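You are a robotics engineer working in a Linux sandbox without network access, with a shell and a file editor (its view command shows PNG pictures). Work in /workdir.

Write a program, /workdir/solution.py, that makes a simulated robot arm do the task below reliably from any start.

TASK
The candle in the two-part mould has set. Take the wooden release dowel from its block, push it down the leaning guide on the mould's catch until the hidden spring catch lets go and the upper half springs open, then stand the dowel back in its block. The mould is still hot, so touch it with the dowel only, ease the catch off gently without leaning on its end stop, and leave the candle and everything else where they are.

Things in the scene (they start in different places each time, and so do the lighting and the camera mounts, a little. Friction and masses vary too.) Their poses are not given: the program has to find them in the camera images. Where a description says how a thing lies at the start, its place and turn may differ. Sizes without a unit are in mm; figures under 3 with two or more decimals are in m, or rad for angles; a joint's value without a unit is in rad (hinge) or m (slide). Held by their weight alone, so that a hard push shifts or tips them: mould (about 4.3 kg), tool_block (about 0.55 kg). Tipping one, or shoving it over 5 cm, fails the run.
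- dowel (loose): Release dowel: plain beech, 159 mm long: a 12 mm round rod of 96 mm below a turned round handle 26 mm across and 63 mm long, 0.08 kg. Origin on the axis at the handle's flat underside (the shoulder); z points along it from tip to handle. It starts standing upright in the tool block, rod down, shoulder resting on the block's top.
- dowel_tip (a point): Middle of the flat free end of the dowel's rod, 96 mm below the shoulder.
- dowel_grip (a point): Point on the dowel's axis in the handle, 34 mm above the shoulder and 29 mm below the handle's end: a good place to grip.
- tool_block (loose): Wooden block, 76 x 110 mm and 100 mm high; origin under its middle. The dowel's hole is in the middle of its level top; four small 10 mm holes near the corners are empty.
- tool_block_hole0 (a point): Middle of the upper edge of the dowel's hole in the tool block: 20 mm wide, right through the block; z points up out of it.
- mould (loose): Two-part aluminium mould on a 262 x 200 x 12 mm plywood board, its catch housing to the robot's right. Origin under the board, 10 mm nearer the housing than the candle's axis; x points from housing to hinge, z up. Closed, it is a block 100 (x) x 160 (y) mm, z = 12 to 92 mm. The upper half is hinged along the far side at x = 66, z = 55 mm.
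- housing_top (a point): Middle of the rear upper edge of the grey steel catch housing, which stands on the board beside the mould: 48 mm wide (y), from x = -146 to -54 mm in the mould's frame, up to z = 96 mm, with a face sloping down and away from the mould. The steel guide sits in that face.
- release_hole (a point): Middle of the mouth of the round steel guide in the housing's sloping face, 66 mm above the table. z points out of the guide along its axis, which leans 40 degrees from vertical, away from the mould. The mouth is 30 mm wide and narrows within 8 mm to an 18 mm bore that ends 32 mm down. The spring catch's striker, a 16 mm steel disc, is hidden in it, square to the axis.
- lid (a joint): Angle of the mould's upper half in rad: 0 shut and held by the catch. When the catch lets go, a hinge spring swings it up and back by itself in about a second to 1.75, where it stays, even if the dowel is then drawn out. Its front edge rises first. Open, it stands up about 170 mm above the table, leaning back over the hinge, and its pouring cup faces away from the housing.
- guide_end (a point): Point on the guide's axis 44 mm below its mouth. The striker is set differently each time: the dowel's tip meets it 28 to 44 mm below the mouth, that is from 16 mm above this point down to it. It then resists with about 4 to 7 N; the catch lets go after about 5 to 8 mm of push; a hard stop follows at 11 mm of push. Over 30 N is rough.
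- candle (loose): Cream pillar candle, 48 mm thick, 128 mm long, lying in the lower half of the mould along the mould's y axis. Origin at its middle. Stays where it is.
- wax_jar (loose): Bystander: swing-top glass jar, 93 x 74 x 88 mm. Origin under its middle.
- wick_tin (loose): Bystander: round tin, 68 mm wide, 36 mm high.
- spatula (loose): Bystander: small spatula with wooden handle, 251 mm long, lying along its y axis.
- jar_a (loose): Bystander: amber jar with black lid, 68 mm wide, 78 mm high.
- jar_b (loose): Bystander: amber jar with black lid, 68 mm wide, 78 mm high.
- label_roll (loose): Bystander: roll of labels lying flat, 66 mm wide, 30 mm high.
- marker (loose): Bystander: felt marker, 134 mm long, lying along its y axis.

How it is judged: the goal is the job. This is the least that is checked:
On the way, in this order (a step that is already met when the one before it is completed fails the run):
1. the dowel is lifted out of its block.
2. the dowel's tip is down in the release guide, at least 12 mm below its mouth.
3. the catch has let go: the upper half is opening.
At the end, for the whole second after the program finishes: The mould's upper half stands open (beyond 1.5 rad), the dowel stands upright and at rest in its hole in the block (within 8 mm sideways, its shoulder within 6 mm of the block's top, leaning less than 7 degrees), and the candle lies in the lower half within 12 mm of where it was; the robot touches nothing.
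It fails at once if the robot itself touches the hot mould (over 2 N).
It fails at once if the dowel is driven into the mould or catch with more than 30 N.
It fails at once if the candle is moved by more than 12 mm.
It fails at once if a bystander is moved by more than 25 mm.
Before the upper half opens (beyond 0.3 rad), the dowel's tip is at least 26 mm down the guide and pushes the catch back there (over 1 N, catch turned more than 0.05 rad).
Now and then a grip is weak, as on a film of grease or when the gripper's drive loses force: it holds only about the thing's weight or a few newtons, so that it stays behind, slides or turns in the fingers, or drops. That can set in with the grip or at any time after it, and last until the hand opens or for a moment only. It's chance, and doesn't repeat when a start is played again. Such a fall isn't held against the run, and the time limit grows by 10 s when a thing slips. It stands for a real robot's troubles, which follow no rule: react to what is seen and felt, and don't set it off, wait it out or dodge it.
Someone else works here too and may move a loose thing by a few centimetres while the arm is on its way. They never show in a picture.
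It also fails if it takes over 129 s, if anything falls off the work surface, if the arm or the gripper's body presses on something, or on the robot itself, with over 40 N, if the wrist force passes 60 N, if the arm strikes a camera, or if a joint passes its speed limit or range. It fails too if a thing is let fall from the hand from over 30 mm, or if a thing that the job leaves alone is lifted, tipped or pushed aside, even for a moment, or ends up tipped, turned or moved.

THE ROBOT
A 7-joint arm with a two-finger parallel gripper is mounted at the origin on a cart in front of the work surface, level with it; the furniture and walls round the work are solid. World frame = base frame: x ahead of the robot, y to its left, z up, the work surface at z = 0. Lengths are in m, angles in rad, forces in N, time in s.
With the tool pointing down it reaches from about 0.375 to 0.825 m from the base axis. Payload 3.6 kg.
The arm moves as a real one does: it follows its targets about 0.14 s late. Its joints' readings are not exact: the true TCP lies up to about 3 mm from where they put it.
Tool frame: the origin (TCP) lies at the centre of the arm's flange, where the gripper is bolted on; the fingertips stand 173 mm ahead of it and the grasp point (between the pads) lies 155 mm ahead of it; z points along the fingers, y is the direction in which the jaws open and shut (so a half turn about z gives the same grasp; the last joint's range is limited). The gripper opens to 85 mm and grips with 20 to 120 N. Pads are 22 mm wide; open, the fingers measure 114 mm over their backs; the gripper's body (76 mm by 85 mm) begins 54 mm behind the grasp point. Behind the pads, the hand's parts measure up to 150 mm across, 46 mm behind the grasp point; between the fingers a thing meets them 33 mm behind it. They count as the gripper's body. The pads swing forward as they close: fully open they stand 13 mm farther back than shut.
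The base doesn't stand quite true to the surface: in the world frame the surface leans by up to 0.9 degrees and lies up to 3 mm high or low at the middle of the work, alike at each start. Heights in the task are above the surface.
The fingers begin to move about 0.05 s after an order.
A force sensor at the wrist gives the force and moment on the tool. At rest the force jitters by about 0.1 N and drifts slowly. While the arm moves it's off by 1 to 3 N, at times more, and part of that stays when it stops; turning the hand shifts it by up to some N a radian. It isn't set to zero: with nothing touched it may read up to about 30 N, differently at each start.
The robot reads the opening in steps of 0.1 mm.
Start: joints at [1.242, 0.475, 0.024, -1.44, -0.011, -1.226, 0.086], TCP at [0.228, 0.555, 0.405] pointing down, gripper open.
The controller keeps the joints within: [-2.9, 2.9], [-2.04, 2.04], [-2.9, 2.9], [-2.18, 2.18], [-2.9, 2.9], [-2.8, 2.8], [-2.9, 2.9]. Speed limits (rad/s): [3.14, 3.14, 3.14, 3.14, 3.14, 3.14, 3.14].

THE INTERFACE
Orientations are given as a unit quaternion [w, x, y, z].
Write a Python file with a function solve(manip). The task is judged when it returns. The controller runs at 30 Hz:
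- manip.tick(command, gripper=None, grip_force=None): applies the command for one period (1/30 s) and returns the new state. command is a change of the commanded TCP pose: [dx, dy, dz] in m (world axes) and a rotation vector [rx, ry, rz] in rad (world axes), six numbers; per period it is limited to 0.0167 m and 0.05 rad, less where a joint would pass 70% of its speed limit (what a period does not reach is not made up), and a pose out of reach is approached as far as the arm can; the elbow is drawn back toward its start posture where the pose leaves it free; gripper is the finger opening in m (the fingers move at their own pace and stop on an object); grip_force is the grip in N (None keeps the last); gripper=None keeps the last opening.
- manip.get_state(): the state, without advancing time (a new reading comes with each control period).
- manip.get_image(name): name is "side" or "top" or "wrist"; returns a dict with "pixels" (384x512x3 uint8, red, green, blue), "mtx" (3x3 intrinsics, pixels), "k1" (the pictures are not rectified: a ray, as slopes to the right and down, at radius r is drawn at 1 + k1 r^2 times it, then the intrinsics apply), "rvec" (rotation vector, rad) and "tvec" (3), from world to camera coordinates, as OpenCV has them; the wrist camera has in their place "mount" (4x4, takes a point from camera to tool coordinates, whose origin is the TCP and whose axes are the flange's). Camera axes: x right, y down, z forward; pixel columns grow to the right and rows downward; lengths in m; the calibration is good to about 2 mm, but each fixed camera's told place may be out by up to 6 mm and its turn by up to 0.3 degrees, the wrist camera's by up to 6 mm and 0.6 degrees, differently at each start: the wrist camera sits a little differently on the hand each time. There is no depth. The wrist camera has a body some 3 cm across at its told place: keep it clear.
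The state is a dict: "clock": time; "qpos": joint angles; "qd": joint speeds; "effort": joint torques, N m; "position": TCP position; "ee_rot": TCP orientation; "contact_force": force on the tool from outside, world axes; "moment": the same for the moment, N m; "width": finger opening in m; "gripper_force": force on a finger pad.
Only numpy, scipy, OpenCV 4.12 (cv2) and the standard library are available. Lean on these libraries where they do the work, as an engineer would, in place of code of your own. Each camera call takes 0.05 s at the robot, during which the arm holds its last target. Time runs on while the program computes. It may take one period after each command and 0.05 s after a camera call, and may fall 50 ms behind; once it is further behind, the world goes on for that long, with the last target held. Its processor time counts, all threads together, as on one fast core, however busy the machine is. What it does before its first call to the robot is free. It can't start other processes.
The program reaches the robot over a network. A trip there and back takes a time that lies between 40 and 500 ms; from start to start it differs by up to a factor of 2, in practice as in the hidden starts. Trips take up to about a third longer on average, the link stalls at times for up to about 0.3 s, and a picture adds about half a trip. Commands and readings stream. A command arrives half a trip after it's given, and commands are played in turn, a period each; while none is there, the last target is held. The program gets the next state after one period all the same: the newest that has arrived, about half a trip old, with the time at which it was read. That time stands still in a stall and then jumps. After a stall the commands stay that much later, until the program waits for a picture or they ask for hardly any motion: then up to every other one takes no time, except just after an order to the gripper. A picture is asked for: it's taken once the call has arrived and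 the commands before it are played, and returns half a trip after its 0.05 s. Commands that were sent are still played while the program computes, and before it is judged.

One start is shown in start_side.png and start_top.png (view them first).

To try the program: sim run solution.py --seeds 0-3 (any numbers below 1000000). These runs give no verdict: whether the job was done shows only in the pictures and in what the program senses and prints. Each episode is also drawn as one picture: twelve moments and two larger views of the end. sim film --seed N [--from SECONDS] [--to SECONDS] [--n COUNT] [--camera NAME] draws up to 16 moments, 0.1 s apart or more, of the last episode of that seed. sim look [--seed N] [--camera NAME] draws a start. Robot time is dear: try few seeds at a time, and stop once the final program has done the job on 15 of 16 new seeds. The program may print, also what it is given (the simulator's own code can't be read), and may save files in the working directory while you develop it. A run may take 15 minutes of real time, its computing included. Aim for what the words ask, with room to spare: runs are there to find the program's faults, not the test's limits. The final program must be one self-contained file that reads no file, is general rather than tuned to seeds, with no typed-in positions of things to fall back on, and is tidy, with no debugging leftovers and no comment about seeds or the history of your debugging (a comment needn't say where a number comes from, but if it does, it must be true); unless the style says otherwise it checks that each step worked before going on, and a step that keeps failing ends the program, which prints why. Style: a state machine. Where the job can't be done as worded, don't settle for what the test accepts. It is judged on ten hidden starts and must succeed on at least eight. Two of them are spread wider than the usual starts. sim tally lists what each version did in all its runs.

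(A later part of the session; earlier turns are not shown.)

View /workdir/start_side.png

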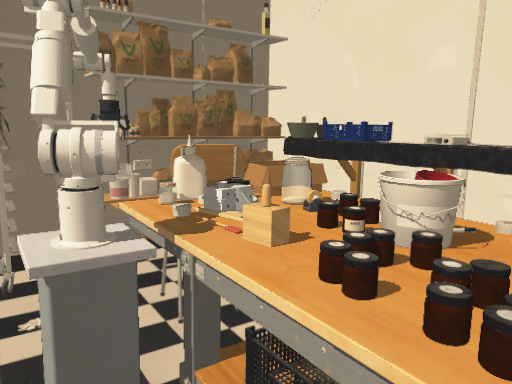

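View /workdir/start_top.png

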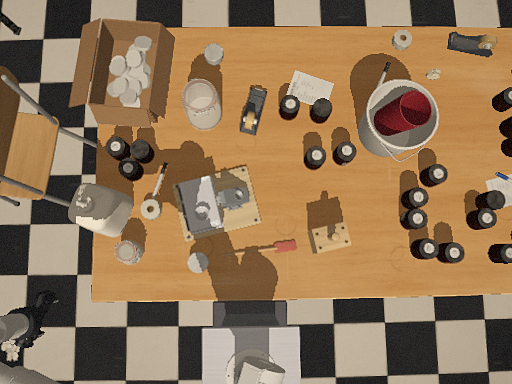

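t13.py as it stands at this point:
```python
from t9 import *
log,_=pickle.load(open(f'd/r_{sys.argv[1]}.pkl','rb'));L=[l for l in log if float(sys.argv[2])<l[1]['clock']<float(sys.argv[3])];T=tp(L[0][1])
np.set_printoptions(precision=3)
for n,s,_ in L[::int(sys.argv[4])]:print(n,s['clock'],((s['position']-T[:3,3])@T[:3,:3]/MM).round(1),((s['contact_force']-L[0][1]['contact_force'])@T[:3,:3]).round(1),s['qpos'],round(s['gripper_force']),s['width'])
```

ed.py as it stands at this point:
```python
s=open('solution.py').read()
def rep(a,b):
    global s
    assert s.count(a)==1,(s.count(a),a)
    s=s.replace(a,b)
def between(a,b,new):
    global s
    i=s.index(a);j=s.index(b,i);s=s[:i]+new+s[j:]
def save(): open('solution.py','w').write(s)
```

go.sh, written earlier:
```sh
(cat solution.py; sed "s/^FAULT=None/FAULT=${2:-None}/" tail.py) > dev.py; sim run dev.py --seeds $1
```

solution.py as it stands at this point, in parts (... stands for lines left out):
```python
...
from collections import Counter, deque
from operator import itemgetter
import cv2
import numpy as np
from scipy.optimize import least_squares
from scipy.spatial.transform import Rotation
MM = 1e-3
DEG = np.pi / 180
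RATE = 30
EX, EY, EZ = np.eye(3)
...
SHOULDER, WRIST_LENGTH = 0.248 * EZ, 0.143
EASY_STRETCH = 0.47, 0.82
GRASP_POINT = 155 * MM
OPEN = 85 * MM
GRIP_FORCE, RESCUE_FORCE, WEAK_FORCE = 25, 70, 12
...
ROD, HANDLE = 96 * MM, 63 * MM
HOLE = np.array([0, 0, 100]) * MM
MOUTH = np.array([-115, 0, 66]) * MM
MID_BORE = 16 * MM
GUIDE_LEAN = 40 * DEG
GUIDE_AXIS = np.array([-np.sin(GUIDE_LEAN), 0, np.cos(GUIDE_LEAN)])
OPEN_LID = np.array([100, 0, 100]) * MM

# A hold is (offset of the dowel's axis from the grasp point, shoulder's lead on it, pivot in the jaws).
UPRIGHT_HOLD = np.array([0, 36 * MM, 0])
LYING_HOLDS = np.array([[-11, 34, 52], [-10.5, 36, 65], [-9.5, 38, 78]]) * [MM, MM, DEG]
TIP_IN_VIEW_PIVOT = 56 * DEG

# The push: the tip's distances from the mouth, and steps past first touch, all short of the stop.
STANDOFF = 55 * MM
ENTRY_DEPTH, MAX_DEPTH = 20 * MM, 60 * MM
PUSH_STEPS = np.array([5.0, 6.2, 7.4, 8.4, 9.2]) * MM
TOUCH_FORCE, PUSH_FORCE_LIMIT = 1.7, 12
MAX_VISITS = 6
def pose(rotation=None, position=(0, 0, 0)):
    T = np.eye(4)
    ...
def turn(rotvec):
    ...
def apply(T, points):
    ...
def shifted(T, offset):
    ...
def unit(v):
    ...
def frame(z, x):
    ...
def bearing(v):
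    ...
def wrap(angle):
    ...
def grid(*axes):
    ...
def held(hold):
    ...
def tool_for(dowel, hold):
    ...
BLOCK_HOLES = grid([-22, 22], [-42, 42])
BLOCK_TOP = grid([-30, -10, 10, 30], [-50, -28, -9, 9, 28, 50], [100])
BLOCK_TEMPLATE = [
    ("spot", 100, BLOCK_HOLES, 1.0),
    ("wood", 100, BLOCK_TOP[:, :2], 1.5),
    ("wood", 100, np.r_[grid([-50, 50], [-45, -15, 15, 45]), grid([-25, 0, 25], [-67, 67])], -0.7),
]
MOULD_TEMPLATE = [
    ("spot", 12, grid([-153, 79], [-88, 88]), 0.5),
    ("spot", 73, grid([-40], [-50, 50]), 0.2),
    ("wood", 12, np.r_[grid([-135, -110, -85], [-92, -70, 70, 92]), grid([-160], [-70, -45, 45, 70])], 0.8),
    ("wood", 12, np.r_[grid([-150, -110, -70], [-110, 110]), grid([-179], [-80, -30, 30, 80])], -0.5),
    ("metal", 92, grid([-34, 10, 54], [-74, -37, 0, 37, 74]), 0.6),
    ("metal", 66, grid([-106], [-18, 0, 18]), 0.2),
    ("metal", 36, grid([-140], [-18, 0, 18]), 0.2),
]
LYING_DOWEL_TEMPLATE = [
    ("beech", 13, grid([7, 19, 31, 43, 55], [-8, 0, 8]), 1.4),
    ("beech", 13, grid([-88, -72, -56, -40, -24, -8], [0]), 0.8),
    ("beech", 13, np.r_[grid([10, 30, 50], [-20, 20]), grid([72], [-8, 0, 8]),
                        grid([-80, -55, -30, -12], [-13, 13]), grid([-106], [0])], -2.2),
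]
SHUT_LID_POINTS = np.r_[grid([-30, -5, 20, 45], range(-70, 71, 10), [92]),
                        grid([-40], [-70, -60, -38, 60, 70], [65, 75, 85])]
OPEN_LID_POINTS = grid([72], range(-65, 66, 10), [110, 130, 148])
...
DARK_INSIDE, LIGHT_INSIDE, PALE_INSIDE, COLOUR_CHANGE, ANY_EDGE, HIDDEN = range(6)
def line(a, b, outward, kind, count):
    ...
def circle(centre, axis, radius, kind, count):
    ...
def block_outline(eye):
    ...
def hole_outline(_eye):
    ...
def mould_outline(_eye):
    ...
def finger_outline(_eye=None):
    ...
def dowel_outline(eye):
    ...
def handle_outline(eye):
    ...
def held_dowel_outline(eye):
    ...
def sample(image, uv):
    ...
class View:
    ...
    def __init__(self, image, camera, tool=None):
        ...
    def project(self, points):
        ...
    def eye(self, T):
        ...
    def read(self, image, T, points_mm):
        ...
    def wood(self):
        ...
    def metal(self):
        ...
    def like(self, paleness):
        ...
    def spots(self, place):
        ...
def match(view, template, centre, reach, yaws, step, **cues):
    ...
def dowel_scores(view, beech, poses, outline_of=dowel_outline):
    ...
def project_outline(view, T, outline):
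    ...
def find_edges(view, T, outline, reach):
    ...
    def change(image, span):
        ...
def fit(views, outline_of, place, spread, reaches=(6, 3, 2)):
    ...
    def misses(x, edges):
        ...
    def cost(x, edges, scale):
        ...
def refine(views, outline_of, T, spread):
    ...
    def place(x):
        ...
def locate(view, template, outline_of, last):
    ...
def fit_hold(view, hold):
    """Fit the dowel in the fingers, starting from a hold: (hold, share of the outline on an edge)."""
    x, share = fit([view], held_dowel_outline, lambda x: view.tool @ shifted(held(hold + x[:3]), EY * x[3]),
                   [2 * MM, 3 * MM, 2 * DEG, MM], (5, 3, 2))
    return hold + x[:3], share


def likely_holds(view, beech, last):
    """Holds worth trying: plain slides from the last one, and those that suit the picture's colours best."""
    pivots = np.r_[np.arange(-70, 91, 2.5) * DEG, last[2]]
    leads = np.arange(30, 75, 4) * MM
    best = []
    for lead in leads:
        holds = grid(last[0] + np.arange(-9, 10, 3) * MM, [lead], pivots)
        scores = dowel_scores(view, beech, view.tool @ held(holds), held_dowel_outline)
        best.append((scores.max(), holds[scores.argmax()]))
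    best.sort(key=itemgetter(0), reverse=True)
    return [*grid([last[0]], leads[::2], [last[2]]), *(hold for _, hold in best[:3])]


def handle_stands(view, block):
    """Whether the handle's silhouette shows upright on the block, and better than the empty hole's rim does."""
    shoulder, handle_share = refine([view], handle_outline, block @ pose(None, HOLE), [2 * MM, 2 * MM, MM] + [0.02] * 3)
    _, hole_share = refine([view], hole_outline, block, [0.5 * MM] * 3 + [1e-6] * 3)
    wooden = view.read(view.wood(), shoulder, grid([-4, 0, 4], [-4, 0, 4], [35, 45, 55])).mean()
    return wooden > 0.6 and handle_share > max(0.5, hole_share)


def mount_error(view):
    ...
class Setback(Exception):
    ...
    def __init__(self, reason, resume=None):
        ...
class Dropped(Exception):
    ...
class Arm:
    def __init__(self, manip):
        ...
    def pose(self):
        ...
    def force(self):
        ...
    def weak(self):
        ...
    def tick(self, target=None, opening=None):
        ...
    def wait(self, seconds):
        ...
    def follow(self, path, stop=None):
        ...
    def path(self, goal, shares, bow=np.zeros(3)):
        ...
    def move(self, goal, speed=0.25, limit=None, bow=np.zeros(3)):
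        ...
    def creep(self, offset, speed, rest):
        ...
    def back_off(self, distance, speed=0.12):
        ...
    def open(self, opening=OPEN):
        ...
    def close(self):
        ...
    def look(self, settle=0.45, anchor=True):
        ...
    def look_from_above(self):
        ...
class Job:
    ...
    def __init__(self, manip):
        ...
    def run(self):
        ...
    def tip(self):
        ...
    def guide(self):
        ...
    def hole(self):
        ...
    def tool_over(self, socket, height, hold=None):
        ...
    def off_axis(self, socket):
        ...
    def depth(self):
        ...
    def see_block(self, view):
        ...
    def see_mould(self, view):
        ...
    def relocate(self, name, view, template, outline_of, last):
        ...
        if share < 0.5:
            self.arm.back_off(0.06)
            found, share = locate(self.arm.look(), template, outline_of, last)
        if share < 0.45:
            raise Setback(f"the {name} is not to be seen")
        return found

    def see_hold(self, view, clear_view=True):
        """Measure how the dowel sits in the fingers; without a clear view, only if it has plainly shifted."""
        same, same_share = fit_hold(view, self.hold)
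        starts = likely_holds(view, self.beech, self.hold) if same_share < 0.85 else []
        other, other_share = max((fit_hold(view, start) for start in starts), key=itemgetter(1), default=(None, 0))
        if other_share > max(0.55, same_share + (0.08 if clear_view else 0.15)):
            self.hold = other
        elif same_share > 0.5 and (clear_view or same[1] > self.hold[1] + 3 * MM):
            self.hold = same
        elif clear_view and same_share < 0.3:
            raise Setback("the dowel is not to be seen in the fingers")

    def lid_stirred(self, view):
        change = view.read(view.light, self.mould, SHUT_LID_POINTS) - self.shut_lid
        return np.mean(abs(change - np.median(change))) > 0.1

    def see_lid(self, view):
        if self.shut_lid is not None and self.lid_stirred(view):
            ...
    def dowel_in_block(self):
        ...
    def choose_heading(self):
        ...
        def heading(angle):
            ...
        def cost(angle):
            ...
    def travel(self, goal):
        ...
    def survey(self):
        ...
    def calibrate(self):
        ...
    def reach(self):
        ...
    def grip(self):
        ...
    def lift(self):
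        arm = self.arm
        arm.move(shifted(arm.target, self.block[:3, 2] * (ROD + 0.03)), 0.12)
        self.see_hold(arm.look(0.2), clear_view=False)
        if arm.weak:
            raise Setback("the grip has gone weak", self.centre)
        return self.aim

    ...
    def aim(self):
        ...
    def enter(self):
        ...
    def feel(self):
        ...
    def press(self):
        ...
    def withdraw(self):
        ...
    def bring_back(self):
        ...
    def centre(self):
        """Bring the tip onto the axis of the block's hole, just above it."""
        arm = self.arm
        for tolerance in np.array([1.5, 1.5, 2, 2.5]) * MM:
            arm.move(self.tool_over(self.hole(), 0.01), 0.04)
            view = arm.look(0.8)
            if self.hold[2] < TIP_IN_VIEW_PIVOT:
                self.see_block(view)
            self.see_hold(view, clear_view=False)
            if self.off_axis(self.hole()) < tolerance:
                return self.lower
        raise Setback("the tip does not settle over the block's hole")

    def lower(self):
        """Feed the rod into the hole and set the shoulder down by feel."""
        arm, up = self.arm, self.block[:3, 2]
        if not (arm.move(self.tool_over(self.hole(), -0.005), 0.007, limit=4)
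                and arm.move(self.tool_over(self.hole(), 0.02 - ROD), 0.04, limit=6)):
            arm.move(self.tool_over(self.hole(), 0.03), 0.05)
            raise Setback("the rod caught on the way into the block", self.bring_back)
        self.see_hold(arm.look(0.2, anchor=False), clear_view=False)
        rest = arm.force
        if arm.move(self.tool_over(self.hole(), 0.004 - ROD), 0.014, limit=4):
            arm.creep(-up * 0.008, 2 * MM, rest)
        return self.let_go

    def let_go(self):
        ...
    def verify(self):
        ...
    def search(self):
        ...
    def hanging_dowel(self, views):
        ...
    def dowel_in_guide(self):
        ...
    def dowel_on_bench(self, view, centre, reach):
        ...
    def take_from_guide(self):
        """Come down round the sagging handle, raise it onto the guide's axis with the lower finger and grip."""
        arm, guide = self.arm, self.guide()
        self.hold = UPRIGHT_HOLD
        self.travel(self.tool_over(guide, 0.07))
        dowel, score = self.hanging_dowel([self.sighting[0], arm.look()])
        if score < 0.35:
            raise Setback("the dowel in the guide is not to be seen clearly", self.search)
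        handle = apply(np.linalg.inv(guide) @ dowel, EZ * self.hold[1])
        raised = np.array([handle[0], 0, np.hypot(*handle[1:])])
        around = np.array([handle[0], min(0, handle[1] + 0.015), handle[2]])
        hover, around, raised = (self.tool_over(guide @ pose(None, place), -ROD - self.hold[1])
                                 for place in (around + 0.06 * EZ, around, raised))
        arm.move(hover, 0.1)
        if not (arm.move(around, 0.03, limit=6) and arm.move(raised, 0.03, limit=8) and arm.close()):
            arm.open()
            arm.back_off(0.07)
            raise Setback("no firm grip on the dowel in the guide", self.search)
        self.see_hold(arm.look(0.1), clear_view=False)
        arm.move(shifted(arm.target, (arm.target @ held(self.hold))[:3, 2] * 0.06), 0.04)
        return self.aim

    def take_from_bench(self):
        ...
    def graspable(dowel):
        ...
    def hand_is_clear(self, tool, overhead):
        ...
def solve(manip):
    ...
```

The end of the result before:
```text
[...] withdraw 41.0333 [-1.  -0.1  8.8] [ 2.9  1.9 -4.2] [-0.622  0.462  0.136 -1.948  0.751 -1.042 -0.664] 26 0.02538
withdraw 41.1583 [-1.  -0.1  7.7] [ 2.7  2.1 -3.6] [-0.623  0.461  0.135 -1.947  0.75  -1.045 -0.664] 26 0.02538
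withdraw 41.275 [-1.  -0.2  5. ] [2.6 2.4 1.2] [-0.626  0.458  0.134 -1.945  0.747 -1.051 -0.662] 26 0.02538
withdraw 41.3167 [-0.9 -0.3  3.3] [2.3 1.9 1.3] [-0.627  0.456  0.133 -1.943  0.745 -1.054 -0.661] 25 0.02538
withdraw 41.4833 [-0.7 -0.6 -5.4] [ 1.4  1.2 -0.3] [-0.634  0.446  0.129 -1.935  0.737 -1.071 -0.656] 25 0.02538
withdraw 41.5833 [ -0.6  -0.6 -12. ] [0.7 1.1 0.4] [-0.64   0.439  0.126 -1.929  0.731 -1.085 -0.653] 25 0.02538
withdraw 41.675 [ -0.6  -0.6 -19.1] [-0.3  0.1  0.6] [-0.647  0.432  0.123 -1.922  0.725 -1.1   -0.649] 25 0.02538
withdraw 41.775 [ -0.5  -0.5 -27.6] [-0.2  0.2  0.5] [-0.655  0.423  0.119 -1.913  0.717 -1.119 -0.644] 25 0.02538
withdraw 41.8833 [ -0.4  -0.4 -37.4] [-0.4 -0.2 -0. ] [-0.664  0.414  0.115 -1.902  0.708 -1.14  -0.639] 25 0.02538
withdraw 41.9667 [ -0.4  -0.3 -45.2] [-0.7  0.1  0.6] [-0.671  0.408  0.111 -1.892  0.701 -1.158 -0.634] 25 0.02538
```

```bash
cd /workdir; python3 t13.py 991851 59.5 63.5 7 | cut -c1-70; sh go.sh 41,82,94
```

```text
lower 59.5083 [0. 0. 0.] [0. 0. 0.] [ 0.867  0.392 -0.06  -1.901  0.03
lower 59.7417 [-0.2  0.1  3.5] [ 0.1 -0.4 -0.4] [ 0.868  0.397 -0.061 
lower 59.95 [-0.3  0.1  4.2] [ 0.  -0.4 -0.3] [ 0.869  0.398 -0.063 -1
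lower 60.1667 [-0.4  0.2  4.4] [ 0.2 -0.4 -0.5] [ 0.871  0.398 -0.064 
lower 60.3833 [-0.4  0.2  4.6] [ 0.1 -0.3 -0.3] [ 0.871  0.399 -0.065 
lower 60.6583 [-0.3  0.1  5.1] [ 0.3 -0.4 -0.1] [ 0.872  0.4   -0.067 
lower 60.8333 [-0.2  0.1  5.4] [ 0.3 -0.3 -0.2] [ 0.873  0.401 -0.067 
lower 61.1333 [-0.3  0.2  6. ] [-0.  -0.5 -0.4] [ 0.874  0.402 -0.069 
lower 61.3833 [-0.3  0.2  6.5] [ 0.2 -0.6 -0.4] [ 0.875  0.403 -0.069 
lower 61.5833 [-0.3  0.2  6.9] [ 0.2 -0.6 -0.2] [ 0.875  0.403 -0.07  
lower 61.8417 [-0.3  0.2  7.5] [ 0.4 -0.5 -0.3] [ 0.876  0.404 -0.071 
lower 62.0583 [-0.3  0.1  7.6] [-0.8 -0.4 -4.5] [ 0.876  0.405 -0.072 
let_go 62.3167 [-0.2  0.1  7.7] [-2.1 -0.1 -9.3] [ 0.877  0.405 -0.072
let_go 62.5417 [-0.2  0.1  7.8] [ -3.2  -0.  -13.6] [ 0.878  0.405 -0.
let_go 62.775 [-0.3  0.1  7.8] [ -3.    0.  -14.8] [ 0.878  0.405 -0.0
let_go 63.0083 [-0.3  0.1  8.2] [-0.2 -0.3 -1. ] [ 0.878  0.406 -0.074
let_go 63.2417 [-0.4  0.3  8.1] [ 0.1 -0.2 -1. ] [ 0.878  0.406 -0.074
let_go 63.425 [-0.6  0.3  8.1] [ 0.2 -0.4 -1.3] [ 0.879  0.406 -0.075 
seed 41: ran (63.2 s, 0.88 s of it while the program computed)
  peaks (forces smoothed over 0.04 s; joint_speed as a share of its limit): {'wrist_N': 8.8, 'joint_speed': 0.32}
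  printed:
    0.0 survey F0 
    3.3 calibrate F3  head46 mount[ 2.8  0.8 -5.3]q0.88 [373.8 379.4  -4.4]q0.99
    8.2 reach F1  off5.6 [373.7 379.5  -5.2]q0.95 off0.6 [373.6 380.1  -5. ]q0.83 off0.5
    9.5 grip F3 
    11.6 lift F2  H[ 0. 36.  0.]
    21.6 aim F3  off438.5 [601.   44.2   0.2]q0.93 H[ 0.1 35.6  0.1] [601.1  43.2  -0.3]q0.91 H[ 0.  35.6  0.2] off2.2 [601.6  43.2  -0.6]q0.91 H[ 0.1 35.6  0.1] off0.2
    26.9 enter F1  tip[ -0.2   0.3 -20.7]
    29.6 feel F3  tip[ -0.4  -0.4 -28.7]
    36.2 press F4  tip[ -0.6   0.2 -26.1] push 5.5
    37.9 withdraw F1 
    44.3 bring_back F3  head55 [374.8 382.1  -4.1]q0.99 H[-0.  35.8  0.1]
    46.2 centre F2  [373.7 380.1  -4.8]q0.89 H[-0.  35.8  0.1] off1.1
    56.9 lower F7  H[-0.  35.8  0.1] tip[  0.2  -0.1 -96. ]
    58.4 let_go F8 
    61.5 verify F3  [374.  377.1  -5.4]q0.83
    Done: the mould is open and the dowel stands in its block.
    d/r_763666.pkl qmax [1.2 0.9 0.5 1.8 0.5 2.  0.7]
seed 82: ran (68.33 s, 0.97 s of it while the program computed)
  peaks (forces smoothed over 0.04 s; joint_speed as a share of its limit): {'wrist_N': 8.56, 'joint_speed': 0.36}
  printed:
    0.0 survey F0 
    5.9 calibrate F3  head-2 mount[ 0.6 -0.8 -3.9]q1.00 [ 519.4 -317.2    4.9]q1.00
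    11.2 reach F1  off4.0 [ 520.3 -317.3    5.4]q0.95 off1.0 [ 520.2 -317.6    4.7]q0.90 off0.3
    12.7 grip F1 
    15.0 lift F3  H[ 0. 36.  0.]
    21.9 aim F3  off117.5 [642.4 -12.4   0.2]q0.96 H[-0.2 36.1  0.1] [642.7 -12.5   0.5]q0.93 H[-0.2 36.3  0.2] off0.2
    27.3 enter F1  tip[ -0.8   0.4 -20.5]
    33.1 feel F4  tip[ -0.6  -0.1 -40. ]
    40.7 press F4  tip[ -1.4   0.2 -38.2] push 5.9
    42.6 withdraw F1 
    46.6 bring_back F2  head-11 [ 516.8 -319.9    4.1]q1.00 H[-0.2 36.4  0.1]
    51.2 centre F2  [ 519.4 -317.     3.8]q0.97 H[-0.2 36.4  0.1] off2.3 [ 519.9 -316.9    4.2]q0.97 H[-0.2 36.4  0.1] off0.7
    61.5 lower F5  H[-0.2 36.4  0.1] tip[ -0.    0.1 -95.3]
    63.2 let_go F5 
    66.5 verify F2  [ 519.6 -318.     3.9]q0.83
    Done: the mould is open and the dowel stands in its block.
    d/r_270440.pkl qmax [1.2 0.7 0.4 1.8 0.6 1.5 0.6]
seed 94: ran (64.53 s, 0.67 s of it while the program computed)
  peaks (forces smoothed over 0.04 s; joint_speed as a share of its limit): {'wrist_N': 9.92, 'joint_speed': 0.55}
  printed:
    0.0 survey F0 
    5.8 calibrate F4  head2 mount[-1.3 -0.   1.4]q1.00 [ 351.6 -393.4    6.4]q1.00
    10.8 reach F1  off3.9 [ 352.1 -394.     7.2]q0.98 off1.0 [ 352.1 -394.3    7.2]q0.89 off0.3
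    12.2 grip F2 
    14.3 lift F4  H[ 0. 36.  0.]
    21.0 aim F3  off407.2 [494.5 215.8  -1.5]q0.91 H[-0.5 36.2  0.1] [494.3 215.8  -1.1]q0.93 H[-0.7 36.3  0.5] off0.5
    26.4 enter F1  tip[ -0.1  -0.3 -19.9]
    31.5 feel F4  tip[ -0.   -0.6 -37.4]
    38.5 press F4  tip[ -0.8   0.3 -36.3] push 6.0
    40.4 withdraw F1 
    45.1 bring_back F5  head2 [ 352.9 -393.     7.4]q0.99 H[-1.  36.8  0.2]
    47.2 centre F2  [ 352.7 -393.3    6.2]q0.95 H[-1.  36.8  0.2] off1.0
    57.9 lower F8  H[-1.  36.8  0.2] tip[ -0.5  -0.4 -95.8]
    59.5 let_go F8 
    62.8 verify F2  [ 353.3 -394.7    6. ]q0.86
    Done: the mould is open and the dowel stands in its block.
    d/r_619867.pkl qmax [1.2 0.6 0.4 1.8 0.5 1.5 0.9]
seed 41 drawn, picture: /workdir/pics/film_23_41.png
seed 82 drawn, picture: /workdir/pics/film_23_82.png
seed 94 drawn, picture: /workdir/pics/film_23_94.png
3 run
```

```bash
cd /workdir; python3 - <<'E'
from ed import *
between("    def see_hold","    def lid_stirred",'''    def see_hold(self, view):
        """Measure how the dowel sits in the fingers, in a view where it stands out from its background."""
        same, same_share = fit_hold(view, self.hold)
        starts = [*slides(self.hold), *likely_holds(view, self.beech, self.hold)] if same_share < 0.85 else []
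        other, other_share = max((fit_hold(view, start) for start in starts), key=itemgetter(1), default=(None, 0))
        if other_share > max(0.55, same_share + 0.08):
            self.hold = other
        elif same_share > 0.5:
            self.hold = same
        elif same_share < 0.3:
            raise Setback("the dowel is not to be seen in the fingers")

    def see_slide(self, view):
        """Where the dowel shows poorly, as against the block, believe only a plain slide out of the fingers."""
        same, same_share = fit_hold(view, self.hold)
        fits = [fit_hold(view, start) for start in slides(self.hold)] + [(same, same_share + 0.15)]
        hold, share = max(fits, key=itemgetter(1))
        _, slide, pivot = hold - self.hold
        if share > 0.6 and slide > 3 * MM and abs(pivot) < 4 * DEG:
            self.hold = self.hold + [0, slide, 0]

''')
between("def likely_holds","def handle_stands",'''def slides(last):
    return grid([last[0]], LEADS[::2], [last[2]])


def likely_holds(view, beech, last):
    """The few holds, each with a different lead, that suit the picture's colours best."""
    pivots = np.r_[np.arange(-70, 91, 2.5) * DEG, last[2]]
    best = []
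    for lead in LEADS:
        holds = grid(last[0] + np.arange(-9, 10, 3) * MM, [lead], pivots)
        scores = dowel_scores(view, beech, view.tool @ held(holds), held_dowel_outline)
        best.append((scores.max(), holds[scores.argmax()]))
    return [hold for _, hold in sorted(best, key=itemgetter(0))[-3:]]


''')
rep("TIP_IN_VIEW_PIVOT = 56","LEADS = np.arange(30, 75, 4) * MM\nTIP_IN_VIEW_PIVOT = 56")
rep("self.see_hold(arm.look(0.2), clear_view=False)","self.see_slide(arm.look(0.2))")
rep("self.see_hold(view, clear_view=False)","self.see_slide(view)")
rep("self.see_hold(arm.look(0.2, anchor=False), clear_view=False)","self.see_slide(arm.look(0.2, anchor=False))")
rep('''        self.see_hold(arm.look(0.1), clear_view=False)
        arm.move(shifted(arm.target, (arm.target @ held(self.hold))[:3, 2] * 0.06), 0.04)
''','''        arm.move(shifted(arm.target, unit(apply(arm.target, GRASP_POINT * EZ) - guide[:3, 3]) * 0.06), 0.04)
''')
rep("arm.creep(-up * 0.008, 2 * MM, rest)","arm.creep(-up * 0.025, 1.8 * MM, rest)")
save()
E
awk 'length>120' solution.py; grep -n clear_view solution.py; wc -l solution.py; sed -n '/^class Job/,$p' solution.py
```

```text
1041 solution.py
class Job:
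    """The state machine. Each state is a method that checks its own work and returns the next state.

    survey > calibrate > reach > grip > lift > aim > enter > feel > press > withdraw
           > bring_back > centre > lower > let_go > verify
    A lost dowel leads to search, and from there to reach, take_from_guide or take_from_bench.
    """

    def __init__(self, manip):
        self.arm = Arm(manip)
        self.overview = self.clutter = None
        self.block = self.mould = None
        self.beech = None
        self.hold = UPRIGHT_HOLD
        self.heading = EX
        self.rest_force = self.touch = None
        self.shut_lid = None
        self.lid_open = False
        self.lost_at = self.sighting = None

    def run(self):
        state, visits, trouble = self.survey, Counter(), "it makes no progress"
        while state:
            visits[state] += 1
            if visits[state] > MAX_VISITS:
                print(f"Giving up in '{state.__name__}': {trouble}.")
                return
            try:
                state = state()
            except Setback as setback:
                trouble = str(setback)
                print(f"{state.__name__}: {trouble}")
                state = setback.resume or state
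            except Dropped:
                trouble = "the dowel slipped out of the fingers"
                print(f"{state.__name__}: {trouble}")
                self.lost_at = self.tip()
                self.arm.back_off(0.05)
                state = self.search
        print("Done: the mould is open and the dowel stands in its block.")

    # ---- where things are

    def tip(self):
        return apply(self.arm.pose @ held(self.hold), -ROD * EZ)

    def guide(self):
        """The way into the guide, as a frame at its mouth whose x puts one jaw under the leaning dowel.

        Where the arm would be nearly straight or folded, it leans a little within the rod's play in the bore.
        """
        guide = self.mould @ pose(frame(GUIDE_AXIS, -EY), MOUTH)
        wrist = apply(guide, EZ * (ROD + UPRIGHT_HOLD[1] + GRASP_POINT + WRIST_LENGTH))
        stretch = np.linalg.norm(wrist - SHOULDER)
        lean = np.clip((np.clip(stretch, *EASY_STRETCH) - stretch) / 0.35, -5 * DEG, 5 * DEG)
        return guide @ pose(turn(EY * lean), -MID_BORE * EZ) @ pose(None, MID_BORE * EZ)

    def hole(self):
        return pose(frame(self.block[:3, 2], self.heading), apply(self.block, HOLE))

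    def tool_over(self, socket, height, hold=None):
        """The tool pose that has the dowel on a socket's axis with its tip at a height above the mouth."""
        return tool_for(socket @ pose(None, EZ * (height + ROD)), self.hold if hold is None else hold)

    def off_axis(self, socket):
        return np.hypot(*apply(np.linalg.inv(socket), self.tip())[:2])

    def depth(self):
        """How far the tip is down the guide."""
        return -apply(np.linalg.inv(self.guide()), self.tip())[2]

    def see_block(self, view):
        self.block = self.relocate("block", view, BLOCK_TEMPLATE, block_outline, self.block)

    def see_mould(self, view):
        self.mould = self.relocate("mould", view, MOULD_TEMPLATE, mould_outline, self.mould)

    def relocate(self, name, view, template, outline_of, last):
        """A thing's pose in a view or, failing that, in a new one from farther back."""
        found, share = locate(view, template, outline_of, last)
        if share < 0.5:
            self.arm.back_off(0.06)
            found, share = locate(self.arm.look(), template, outline_of, last)
        if share < 0.45:
            raise Setback(f"the {name} is not to be seen")
        return found

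    def see_hold(self, view):
        """Measure how the dowel sits in the fingers, in a view where it stands out from its background."""
        same, same_share = fit_hold(view, self.hold)
        starts = [*slides(self.hold), *likely_holds(view, self.beech, self.hold)] if same_share < 0.85 else []
        other, other_share = max((fit_hold(view, start) for start in starts), key=itemgetter(1), default=(None, 0))
        if other_share > max(0.55, same_share + 0.08):
            self.hold = other
        elif same_share > 0.5:
            self.hold = same
        elif same_share < 0.3:
            raise Setback("the dowel is not to be seen in the fingers")

    def see_slide(self, view):
        """Where the dowel shows poorly, as against the block, believe only a plain slide out of the fingers."""
        same, same_share = fit_hold(view, self.hold)
        fits = [fit_hold(view, start) for start in slides(self.hold)] + [(same, same_share + 0.15)]
        hold, share = max(fits, key=itemgetter(1))
        _, slide, pivot = hold - self.hold
        if share > 0.6 and slide > 3 * MM and abs(pivot) < 4 * DEG:
            self.hold = self.hold + [0, slide, 0]

    def lid_stirred(self, view):
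        change = view.read(view.light, self.mould, SHUT_LID_POINTS) - self.shut_lid
        return np.mean(abs(change - np.median(change))) > 0.1

    def see_lid(self, view):
        if self.shut_lid is not None and self.lid_stirred(view):
            self.lid_open |= view.read(view.metal(), self.mould, OPEN_LID_POINTS).mean() > 0.9

    def dowel_in_block(self):
        """Look across the block from the middle of the bench, so that the handle stands clear of it."""
        hole = apply(self.block, HOLE)
        outward = unit(hole * [1, 1, 0])
        across = np.cross(EZ, outward) * np.sign(hole[1])
        self.travel(pose(frame(0.45 * across - EZ, outward), hole - 0.26 * across - 0.03 * outward + 0.29 * EZ))
        view = self.arm.look()
        self.see_block(view)
        return handle_stands(view, self.block)

    # ---- getting about

    def choose_heading(self):
        """Turn the hand about the block's hole so that it is within easy reach and clear of the clutter."""
        hole = apply(self.block, HOLE)
        hand = np.array([[0, -85, 110], [0, 85, 110], [70, -20, 30], [0, 0, 0], [0, 0, -100]])

        def heading(angle):
            return turn(EZ * angle) @ unit(hole * [1, 1, 0])

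        def cost(angle):
            tool = tool_for(pose(frame(EZ, heading(angle)), hole), self.hold)
            points = apply(tool, hand * MM) * [1, 1, 0]
            strain = max(0, abs(np.linalg.norm(points[-1]) - 0.55) - 0.16)
            crowding = sample(self.clutter, self.overview.project(points + 0.1 * EZ))
            return (crowding ** 2).sum() + 30 * strain + 0.05 * abs(bearing(heading(angle)))

        self.heading = heading(min(np.arange(-120, 121, 10) * DEG, key=cost))

    def travel(self, goal):
        """Rise clear of everything, cross over, turning the way the wrist allows, and come down on the goal."""
        arm = self.arm
        start = arm.target
        lowest = np.array([(GRASP_POINT + 0.02) * EZ] + [apply(held(self.hold), -ROD * EZ)] * int(arm.holding))
        ends = [apply(T, lowest) for T in (start, goal)]
        way = np.linspace(*ends, 20) - apply(self.mould, OPEN_LID)
        near_lid = self.shut_lid is not None and np.hypot(way[..., 0], way[..., 1]).min() < 0.15
        floor = 0.2 if near_lid or not arm.holding else 0.145
        above, over = (shifted(T, EZ * max(0, floor - end[:, 2].min())) for T, end in zip((start, goal), ends))
        if above[2, 3] > start[2, 3] + 3 * MM:
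            arm.move(above)
        twists = [wrap(bearing(np.cross(EZ, T[:3, 1])) - bearing(T[:, 3])) for T in (start, goal)]
        middle = (above[:3, 3] + over[:3, 3]) / 2
        outward, radius = unit(middle * [1, 1, 0]), np.hypot(*middle[:2])
        far = np.linalg.norm(above[:3, 3] - over[:3, 3]) > 0.3
        bow = (outward * (np.clip(radius, 0.45, 0.52) - radius) + 0.02 * EZ) * far
        if abs(twists[1] - twists[0]) > 100 * DEG:
            arm.move(pose(frame(-EZ, turn(EZ * np.mean(twists)) @ outward), middle + bow + 0.03 * EZ))
            bow = np.zeros(3)
        arm.move(over, bow=bow)
        if over[2, 3] > goal[2, 3]:
            arm.move(goal, 0.1)

    # ---- states: taking the dowel

    def survey(self):
        view = self.overview = self.arm.look_from_above()
        middle = np.array([0.56, 0, 0])
        self.mould, mould_score = match(view, MOULD_TEMPLATE, middle, (0.28, 0.4), np.arange(20, 161, 4) * DEG, 4 * MM)
        self.block, block_score = match(view, BLOCK_TEMPLATE, middle, (0.3, 0.55), np.arange(0, 180, 5) * DEG, 2.5 * MM)
        if mould_score < 1.1 or block_score < 1.5:
            raise Setback("the mould and the block are not both to be seen from above")
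        self.clutter = cv2.GaussianBlur(np.maximum(view.metal(), view.pale < -0.15), (0, 0), 12)
        return self.calibrate

    def calibrate(self):
        """Over the block: correct the wrist camera's mount and learn the colour of the beech."""
        arm = self.arm
        self.choose_heading()
        self.travel(self.tool_over(self.hole(), 0))
        for _ in range(3):
            view = arm.look()
            error, share = mount_error(view)
            if share > 0.75:
                break
            arm.move(arm.target @ pose(turn(EZ * 15 * DEG), -0.02 * EZ))
        else:
            raise Setback("the fingertips are not to be seen")
        arm.mount_shift -= error
        view.camera = shifted(view.camera, -view.tool[:3, :3] @ error)
        self.see_block(view)
        self.beech = np.percentile(view.read(view.pale, self.block, BLOCK_TOP), 30) + 0.02
        return self.reach

    def reach(self):
        """Bring the open fingers down round the handle, looking again in case the block has been moved."""
        arm = self.arm
        self.hold = UPRIGHT_HOLD
        if self.off_axis(self.hole()) > 0.08 or arm.pose[2, 2] > -0.98:
            self.choose_heading()
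            self.travel(self.tool_over(self.hole(), -0.01))
            self.see_block(arm.look())
        for _ in range(3):
            arm.move(self.tool_over(self.hole(), 0.048 - ROD), 0.08)
            self.see_block(arm.look(0.7))
            if self.off_axis(self.hole()) < 6 * MM:
                break
        for _ in range(3):
            if not arm.move(self.tool_over(self.hole(), -ROD), 0.035, limit=8):
                break
            self.see_block(arm.look(0.2))
            if np.linalg.norm(self.tip() - apply(self.hole(), -ROD * EZ)) > 15 * MM:
                break
            if self.off_axis(self.hole()) < 3 * MM:
                return self.grip
        arm.back_off(0.06)
        raise Setback("the fingers did not come down round the handle")

    def grip(self):
        if not self.arm.close():
            self.arm.open()
            raise Setback("no firm grip on the handle", self.reach)
        return self.lift

    def lift(self):
        arm = self.arm
        arm.move(shifted(arm.target, self.block[:3, 2] * (ROD + 0.03)), 0.12)
        self.see_slide(arm.look(0.2))
        if arm.weak:
            raise Setback("the grip has gone weak", self.centre)
        return self.aim

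    # ---- states: working the catch

    def aim(self):
        """Bring the tip onto the guide's axis, just outside its mouth."""
        arm = self.arm
        if self.off_axis(self.guide()) > 0.03 or arm.pose[:3, 2] @ self.guide()[:3, 2] > -0.9:
            self.travel(self.tool_over(self.guide(), STANDOFF))
        else:
            arm.move(self.tool_over(self.guide(), STANDOFF), 0.05)
        view = arm.look()
        self.see_mould(view)
        self.see_hold(view)
        self.see_lid(view)
        if self.lid_open:
            return self.bring_back
        if abs(self.hold[2]) > 18 * DEG or self.hold[1] > HANDLE:
            raise Setback("the dowel has shifted too far in the fingers", self.bring_back)
        for tolerance in np.array([1.5, 2, 2.5, 3]) * MM:
            arm.move(self.tool_over(self.guide(), 0.008), 0.04)
            view = arm.look(0.8)
            self.see_mould(view)
            self.see_hold(view)
            if self.off_axis(self.guide()) < tolerance:
                self.rest_force = arm.force
                return self.enter
        raise Setback("the tip does not settle on the guide's axis")

    def enter(self):
        """Slide the tip into the bore, short of the striker, and ease off any sideways load."""
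        arm, axis = self.arm, self.guide()[:3, 2]
        if not arm.move(self.tool_over(self.guide(), -ENTRY_DEPTH), 0.008, limit=7):
            raise Setback("the tip caught on the way into the guide", self.aim)
        for _ in range(4):
            view = arm.look()
            load = arm.force - self.rest_force
            sideways = load - axis * (load @ axis)
            if np.linalg.norm(sideways) < 1.5:
                break
            arm.move(shifted(arm.target, unit(sideways) * MM))
        self.shut_lid = view.read(view.light, self.mould, SHUT_LID_POINTS)
        return self.feel

    def feel(self):
        """Creep down the guide until the striker pushes back."""
        arm = self.arm
        if not arm.creep(self.guide()[:3, 2] * (self.depth() - MAX_DEPTH), 4 * MM, self.rest_force):
            raise Setback("the striker was not felt", self.aim)
        self.touch = arm.target
        return self.press

    def press(self):
        """Push the striker a step at a time, and stop as soon as the upper half moves."""
        arm, axis = self.arm, self.guide()[:3, 2]
        for push in PUSH_STEPS:
            arm.move(shifted(self.touch, -axis * push), 8 * MM)
            if self.lid_stirred(arm.look(0.6, anchor=False)):
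                self.see_lid(arm.look(0.7, anchor=False))
            if self.lid_open or not TOUCH_FORCE / 2 < (arm.force - self.rest_force) @ axis < PUSH_FORCE_LIMIT:
                break
        arm.move(shifted(self.touch, axis * MM), 0.015)
        self.see_lid(arm.look(0.2 if self.lid_open else 1, anchor=False))
        if not self.lid_open:
            raise Setback("the catch did not let go", self.enter)
        return self.withdraw

    def withdraw(self):
        """Draw the dowel out, first renewing a weak grip while the guide still carries it."""
        arm = self.arm
        if arm.weak or not arm.holding:
            arm.open(45 * MM)
            if not arm.close():
                self.lost_at = self.tip()
                arm.open()
                arm.back_off(0.07)
                raise Setback("no firm grip on the dowel in the guide", self.search)
        arm.move(shifted(arm.target, self.guide()[:3, 2] * (self.depth() + STANDOFF)), 0.05)
        return self.bring_back

    # ---- states: putting the dowel back

    def bring_back(self):
        """Stop beside the block, where the dowel shows against the bench, then go on over the hole."""
        arm = self.arm
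        self.choose_heading()
        hole, sideways = self.hole(), abs(self.hold[2]) > 30 * DEG
        if sideways:
            stop = pose(frame(-EZ, self.heading), apply(hole, [-0.03, 0.1, 0.31]))
        else:
            beside = hole @ pose(None, -0.07 * EX)
            near_lid = np.linalg.norm(beside[:3, 3] - apply(self.mould, OPEN_LID)) < 0.15
            stop = self.tool_over(beside, 0.1 if near_lid else 0.05)
        self.travel(stop)
        view = arm.look()
        self.see_block(view)
        self.see_hold(view)
        if sideways:
            self.travel(self.tool_over(self.hole(), 0.06))
        else:
            arm.move(self.tool_over(self.hole(), 0.025), 0.08, bow=0.02 * EZ)
        return self.centre

    def centre(self):
        """Bring the tip onto the axis of the block's hole, just above it."""
        arm = self.arm
        for tolerance in np.array([1.5, 1.5, 2, 2.5]) * MM:
            arm.move(self.tool_over(self.hole(), 0.01), 0.04)
            view = arm.look(0.8)
            if self.hold[2] < TIP_IN_VIEW_PIVOT:
                self.see_block(view)
            self.see_slide(view)
            if self.off_axis(self.hole()) < tolerance:
                return self.lower
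        raise Setback("the tip does not settle over the block's hole")

    def lower(self):
        """Feed the rod into the hole and set the shoulder down by feel."""
        arm, up = self.arm, self.block[:3, 2]
        if not (arm.move(self.tool_over(self.hole(), -0.005), 0.007, limit=4)
                and arm.move(self.tool_over(self.hole(), 0.02 - ROD), 0.04, limit=6)):
            arm.move(self.tool_over(self.hole(), 0.03), 0.05)
            raise Setback("the rod caught on the way into the block", self.bring_back)
        self.see_slide(arm.look(0.2, anchor=False))
        rest = arm.force
        if arm.move(self.tool_over(self.hole(), 0.004 - ROD), 0.014, limit=4):
            arm.creep(-up * 0.025, 1.8 * MM, rest)
        return self.let_go

    def let_go(self):
        self.arm.open()
        self.arm.back_off(0.06)
        return self.verify if self.lid_open else self.reach

    def verify(self):
        if not self.dowel_in_block():
            self.lost_at = apply(self.block, HOLE)
            raise Setback("the dowel does not stand in its block", self.search)
        return None

    # ---- states: getting a lost dowel back

    def search(self):
        """Look in the guide or the block if the dowel was lost near one, and then over the bench."""
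        self.arm.open()
        if np.linalg.norm(self.lost_at - self.guide()[:3, 3]) < 0.15 and self.dowel_in_guide():
            return self.take_from_guide
        if np.linalg.norm(self.lost_at - apply(self.block, HOLE)) < 0.15 and self.dowel_in_block():
            return None if self.lid_open else self.reach
        for sweep in np.array([0, -25, 25]) * DEG:
            outward = turn(EZ * np.clip(bearing(self.lost_at) + sweep, -0.8, 0.5)) @ EX
            self.travel(pose(frame(0.2 * outward - EZ, outward), 0.46 * outward + 0.52 * EZ))
            if self.dowel_on_bench(self.arm.look(), 0.58 * outward, 0.36):
                return self.take_from_bench
        raise Setback("the dowel is nowhere to be seen")

    def hanging_dowel(self, views):
        """The pose of a dowel hanging in the guide, sagged and swayed, that suits the views best: (pose, score)."""
        throat = self.guide() @ pose(None, -MID_BORE * EZ)
        poses = np.array([throat @ pose(turn([sag * DEG, sway * DEG, 0])) @ pose(None, EZ * shoulder * MM)
                          for sag, sway, shoulder in grid(range(0, 31, 2), range(-14, 15, 2), range(60, 101, 4))])
        scores = np.mean([dowel_scores(view, self.beech, poses) for view in views], axis=0)
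        return poses[scores.argmax()], scores.max()

    def dowel_in_guide(self):
        self.travel(self.mould @ pose(frame(-EZ, -EY), [-0.17, 0.02, 0.4]))
        view = self.arm.look()
        dowel, score = self.hanging_dowel([view])
        self.sighting = view, dowel
        return score > 0.4

    def dowel_on_bench(self, view, centre, reach):
        lying, score = match(view, LYING_DOWEL_TEMPLATE, centre * [1, 1, 0], (reach, reach),
                             np.arange(0, 360, 4) * DEG, 2.5 * MM, beech=view.like(self.beech))
        rough = lying @ pose(frame(EX + 0.07 * EZ, EZ), 13 * MM * EZ)
        dowel, share = refine([view], dowel_outline, rough, [0.004, 0.006, 0.006, 0.1, 0.05, 1e-6])
        self.sighting = view, dowel
        return score > 1.2 and share > 0.45

    def take_from_guide(self):
        """Come down round the sagging handle, raise it onto the guide's axis with the lower finger and grip."""
        arm, guide = self.arm, self.guide()
        self.hold = UPRIGHT_HOLD
        self.travel(self.tool_over(guide, 0.07))
        dowel, score = self.hanging_dowel([self.sighting[0], arm.look()])
        if score < 0.35:
            raise Setback("the dowel in the guide is not to be seen clearly", self.search)
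        handle = apply(np.linalg.inv(guide) @ dowel, EZ * self.hold[1])
        raised = np.array([handle[0], 0, np.hypot(*handle[1:])])
        around = np.array([handle[0], min(0, handle[1] + 0.015), handle[2]])
        hover, around, raised = (self.tool_over(guide @ pose(None, place), -ROD - self.hold[1])
                                 for place in (around + 0.06 * EZ, around, raised))
        arm.move(hover, 0.1)
        if not (arm.move(around, 0.03, limit=6) and arm.move(raised, 0.03, limit=8) and arm.close()):
            arm.open()
            arm.back_off(0.07)
            raise Setback("no firm grip on the dowel in the guide", self.search)
        arm.move(shifted(arm.target, unit(apply(arm.target, GRASP_POINT * EZ) - guide[:3, 3]) * 0.06), 0.04)
        return self.aim

    def take_from_bench(self):
        """Grip the lying dowel's handle with the hand leaning over its end, so that it can be stood up."""
        arm = self.arm
        arm.open()
        views = []
        for lean, distance in ((0, 0.2), (25 * DEG, 0.2)):
            dowel = self.sighting[1]
            self.travel(tool_for(self.graspable(dowel), np.array([0, 0, 90 * DEG - lean])) @ pose(None, -EZ * distance))
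            views.append(arm.look(0.7))
            if not self.dowel_on_bench(views[-1], dowel[:3, 3], 0.1):
                raise Setback("the dowel on the bench is not to be seen clearly", self.search)
        dowel, share = refine(views, dowel_outline, self.sighting[1], [0.008, 0.006, 0.006, 0.1, 0.1, 1e-6])
        if share < 0.55:
            raise Setback("the dowel does not lie still")
        dowel = self.graspable(dowel)
        holds = [hold for hold in LYING_HOLDS if self.hand_is_clear(tool_for(dowel, hold), views[0])]
        if not holds:
            raise Setback("the dowel lies too close to something to be gripped")
        self.hold = holds[0]
        grasp = tool_for(dowel, self.hold)
        arm.open(50 * MM)
        arm.move(shifted(grasp, 0.09 * EZ), 0.12)
        if not (arm.move(shifted(grasp, 0.012 * EZ), 0.04, limit=6) and arm.move(grasp, 0.01, limit=4) and arm.close()):
            arm.open(50 * MM)
            arm.move(shifted(grasp, 0.15 * EZ), 0.1)
            raise Setback("no firm grip on the dowel on the bench")
        arm.move(shifted(grasp, 0.15 * EZ), 0.1)
        return self.bring_back

    @staticmethod
    def graspable(dowel):
        """A lying dowel's pose with x up, turned into the wrist's range; closing jaws turn it the rest."""
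        twist = wrap(bearing(-dowel[:, 2]) - bearing(dowel[:, 3]))
        axis = turn(EZ * (np.clip(twist, -158 * DEG, 158 * DEG) - twist)) @ dowel[:3, 2]
        return pose(frame(axis, EZ), dowel[:3, 3] + (dowel[:3, 2] - axis) * HANDLE / 2)

    def hand_is_clear(self, tool, overhead):
        """Whether the half-open hand can be there: within reach, off everything, its fingers over bare bench."""
        fingertips = grid([-11, 11], [-34, 34], [170])
        hand = apply(tool, np.r_[fingertips, grid([-14, 14], [-42, 42], [135]), grid([-18, 18], [-68, 68], [105]),
                                 grid([-38, 38], [-42, 0, 42], [100, 50, 0])] * MM)
        boxes = [(self.mould, (-168, -100, -20), (94, 100, 12)), (self.mould, (-146, -35, 0), (-40, 35, 96)),
                 (self.mould, (-45, -85, 0), (75, 85, 115)), (self.block, (-38, -55, 0), (38, 55, 100))]
        if self.lid_open:
            boxes.append((self.mould, (60, -85, 40), (145, 85, 175)))
        for T, low, high in boxes:
            points = apply(np.linalg.inv(T), hand) / MM
            if np.linalg.norm(points - np.clip(points, low, high), axis=1).min() < 4:
                return False
        wrist = apply(tool, grid([-45, 45], [-35, 35], [50, 0, -50]) * MM)
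        off_mould = np.hypot(*(wrist - self.mould[:3, 3])[:, :2].T) > 0.12
        over_bulky_thing = (sample(self.clutter, self.overview.project(wrist)) > 0.5) & off_mould
        return (not over_bulky_thing.any() and 0.3 < np.hypot(*apply(tool, -0.1 * EZ)[:2]) < 0.85
                and overhead.read(overhead.metal(), tool, fingertips).max() < 0.8)


def solve(manip):
    Job(manip).run()
```

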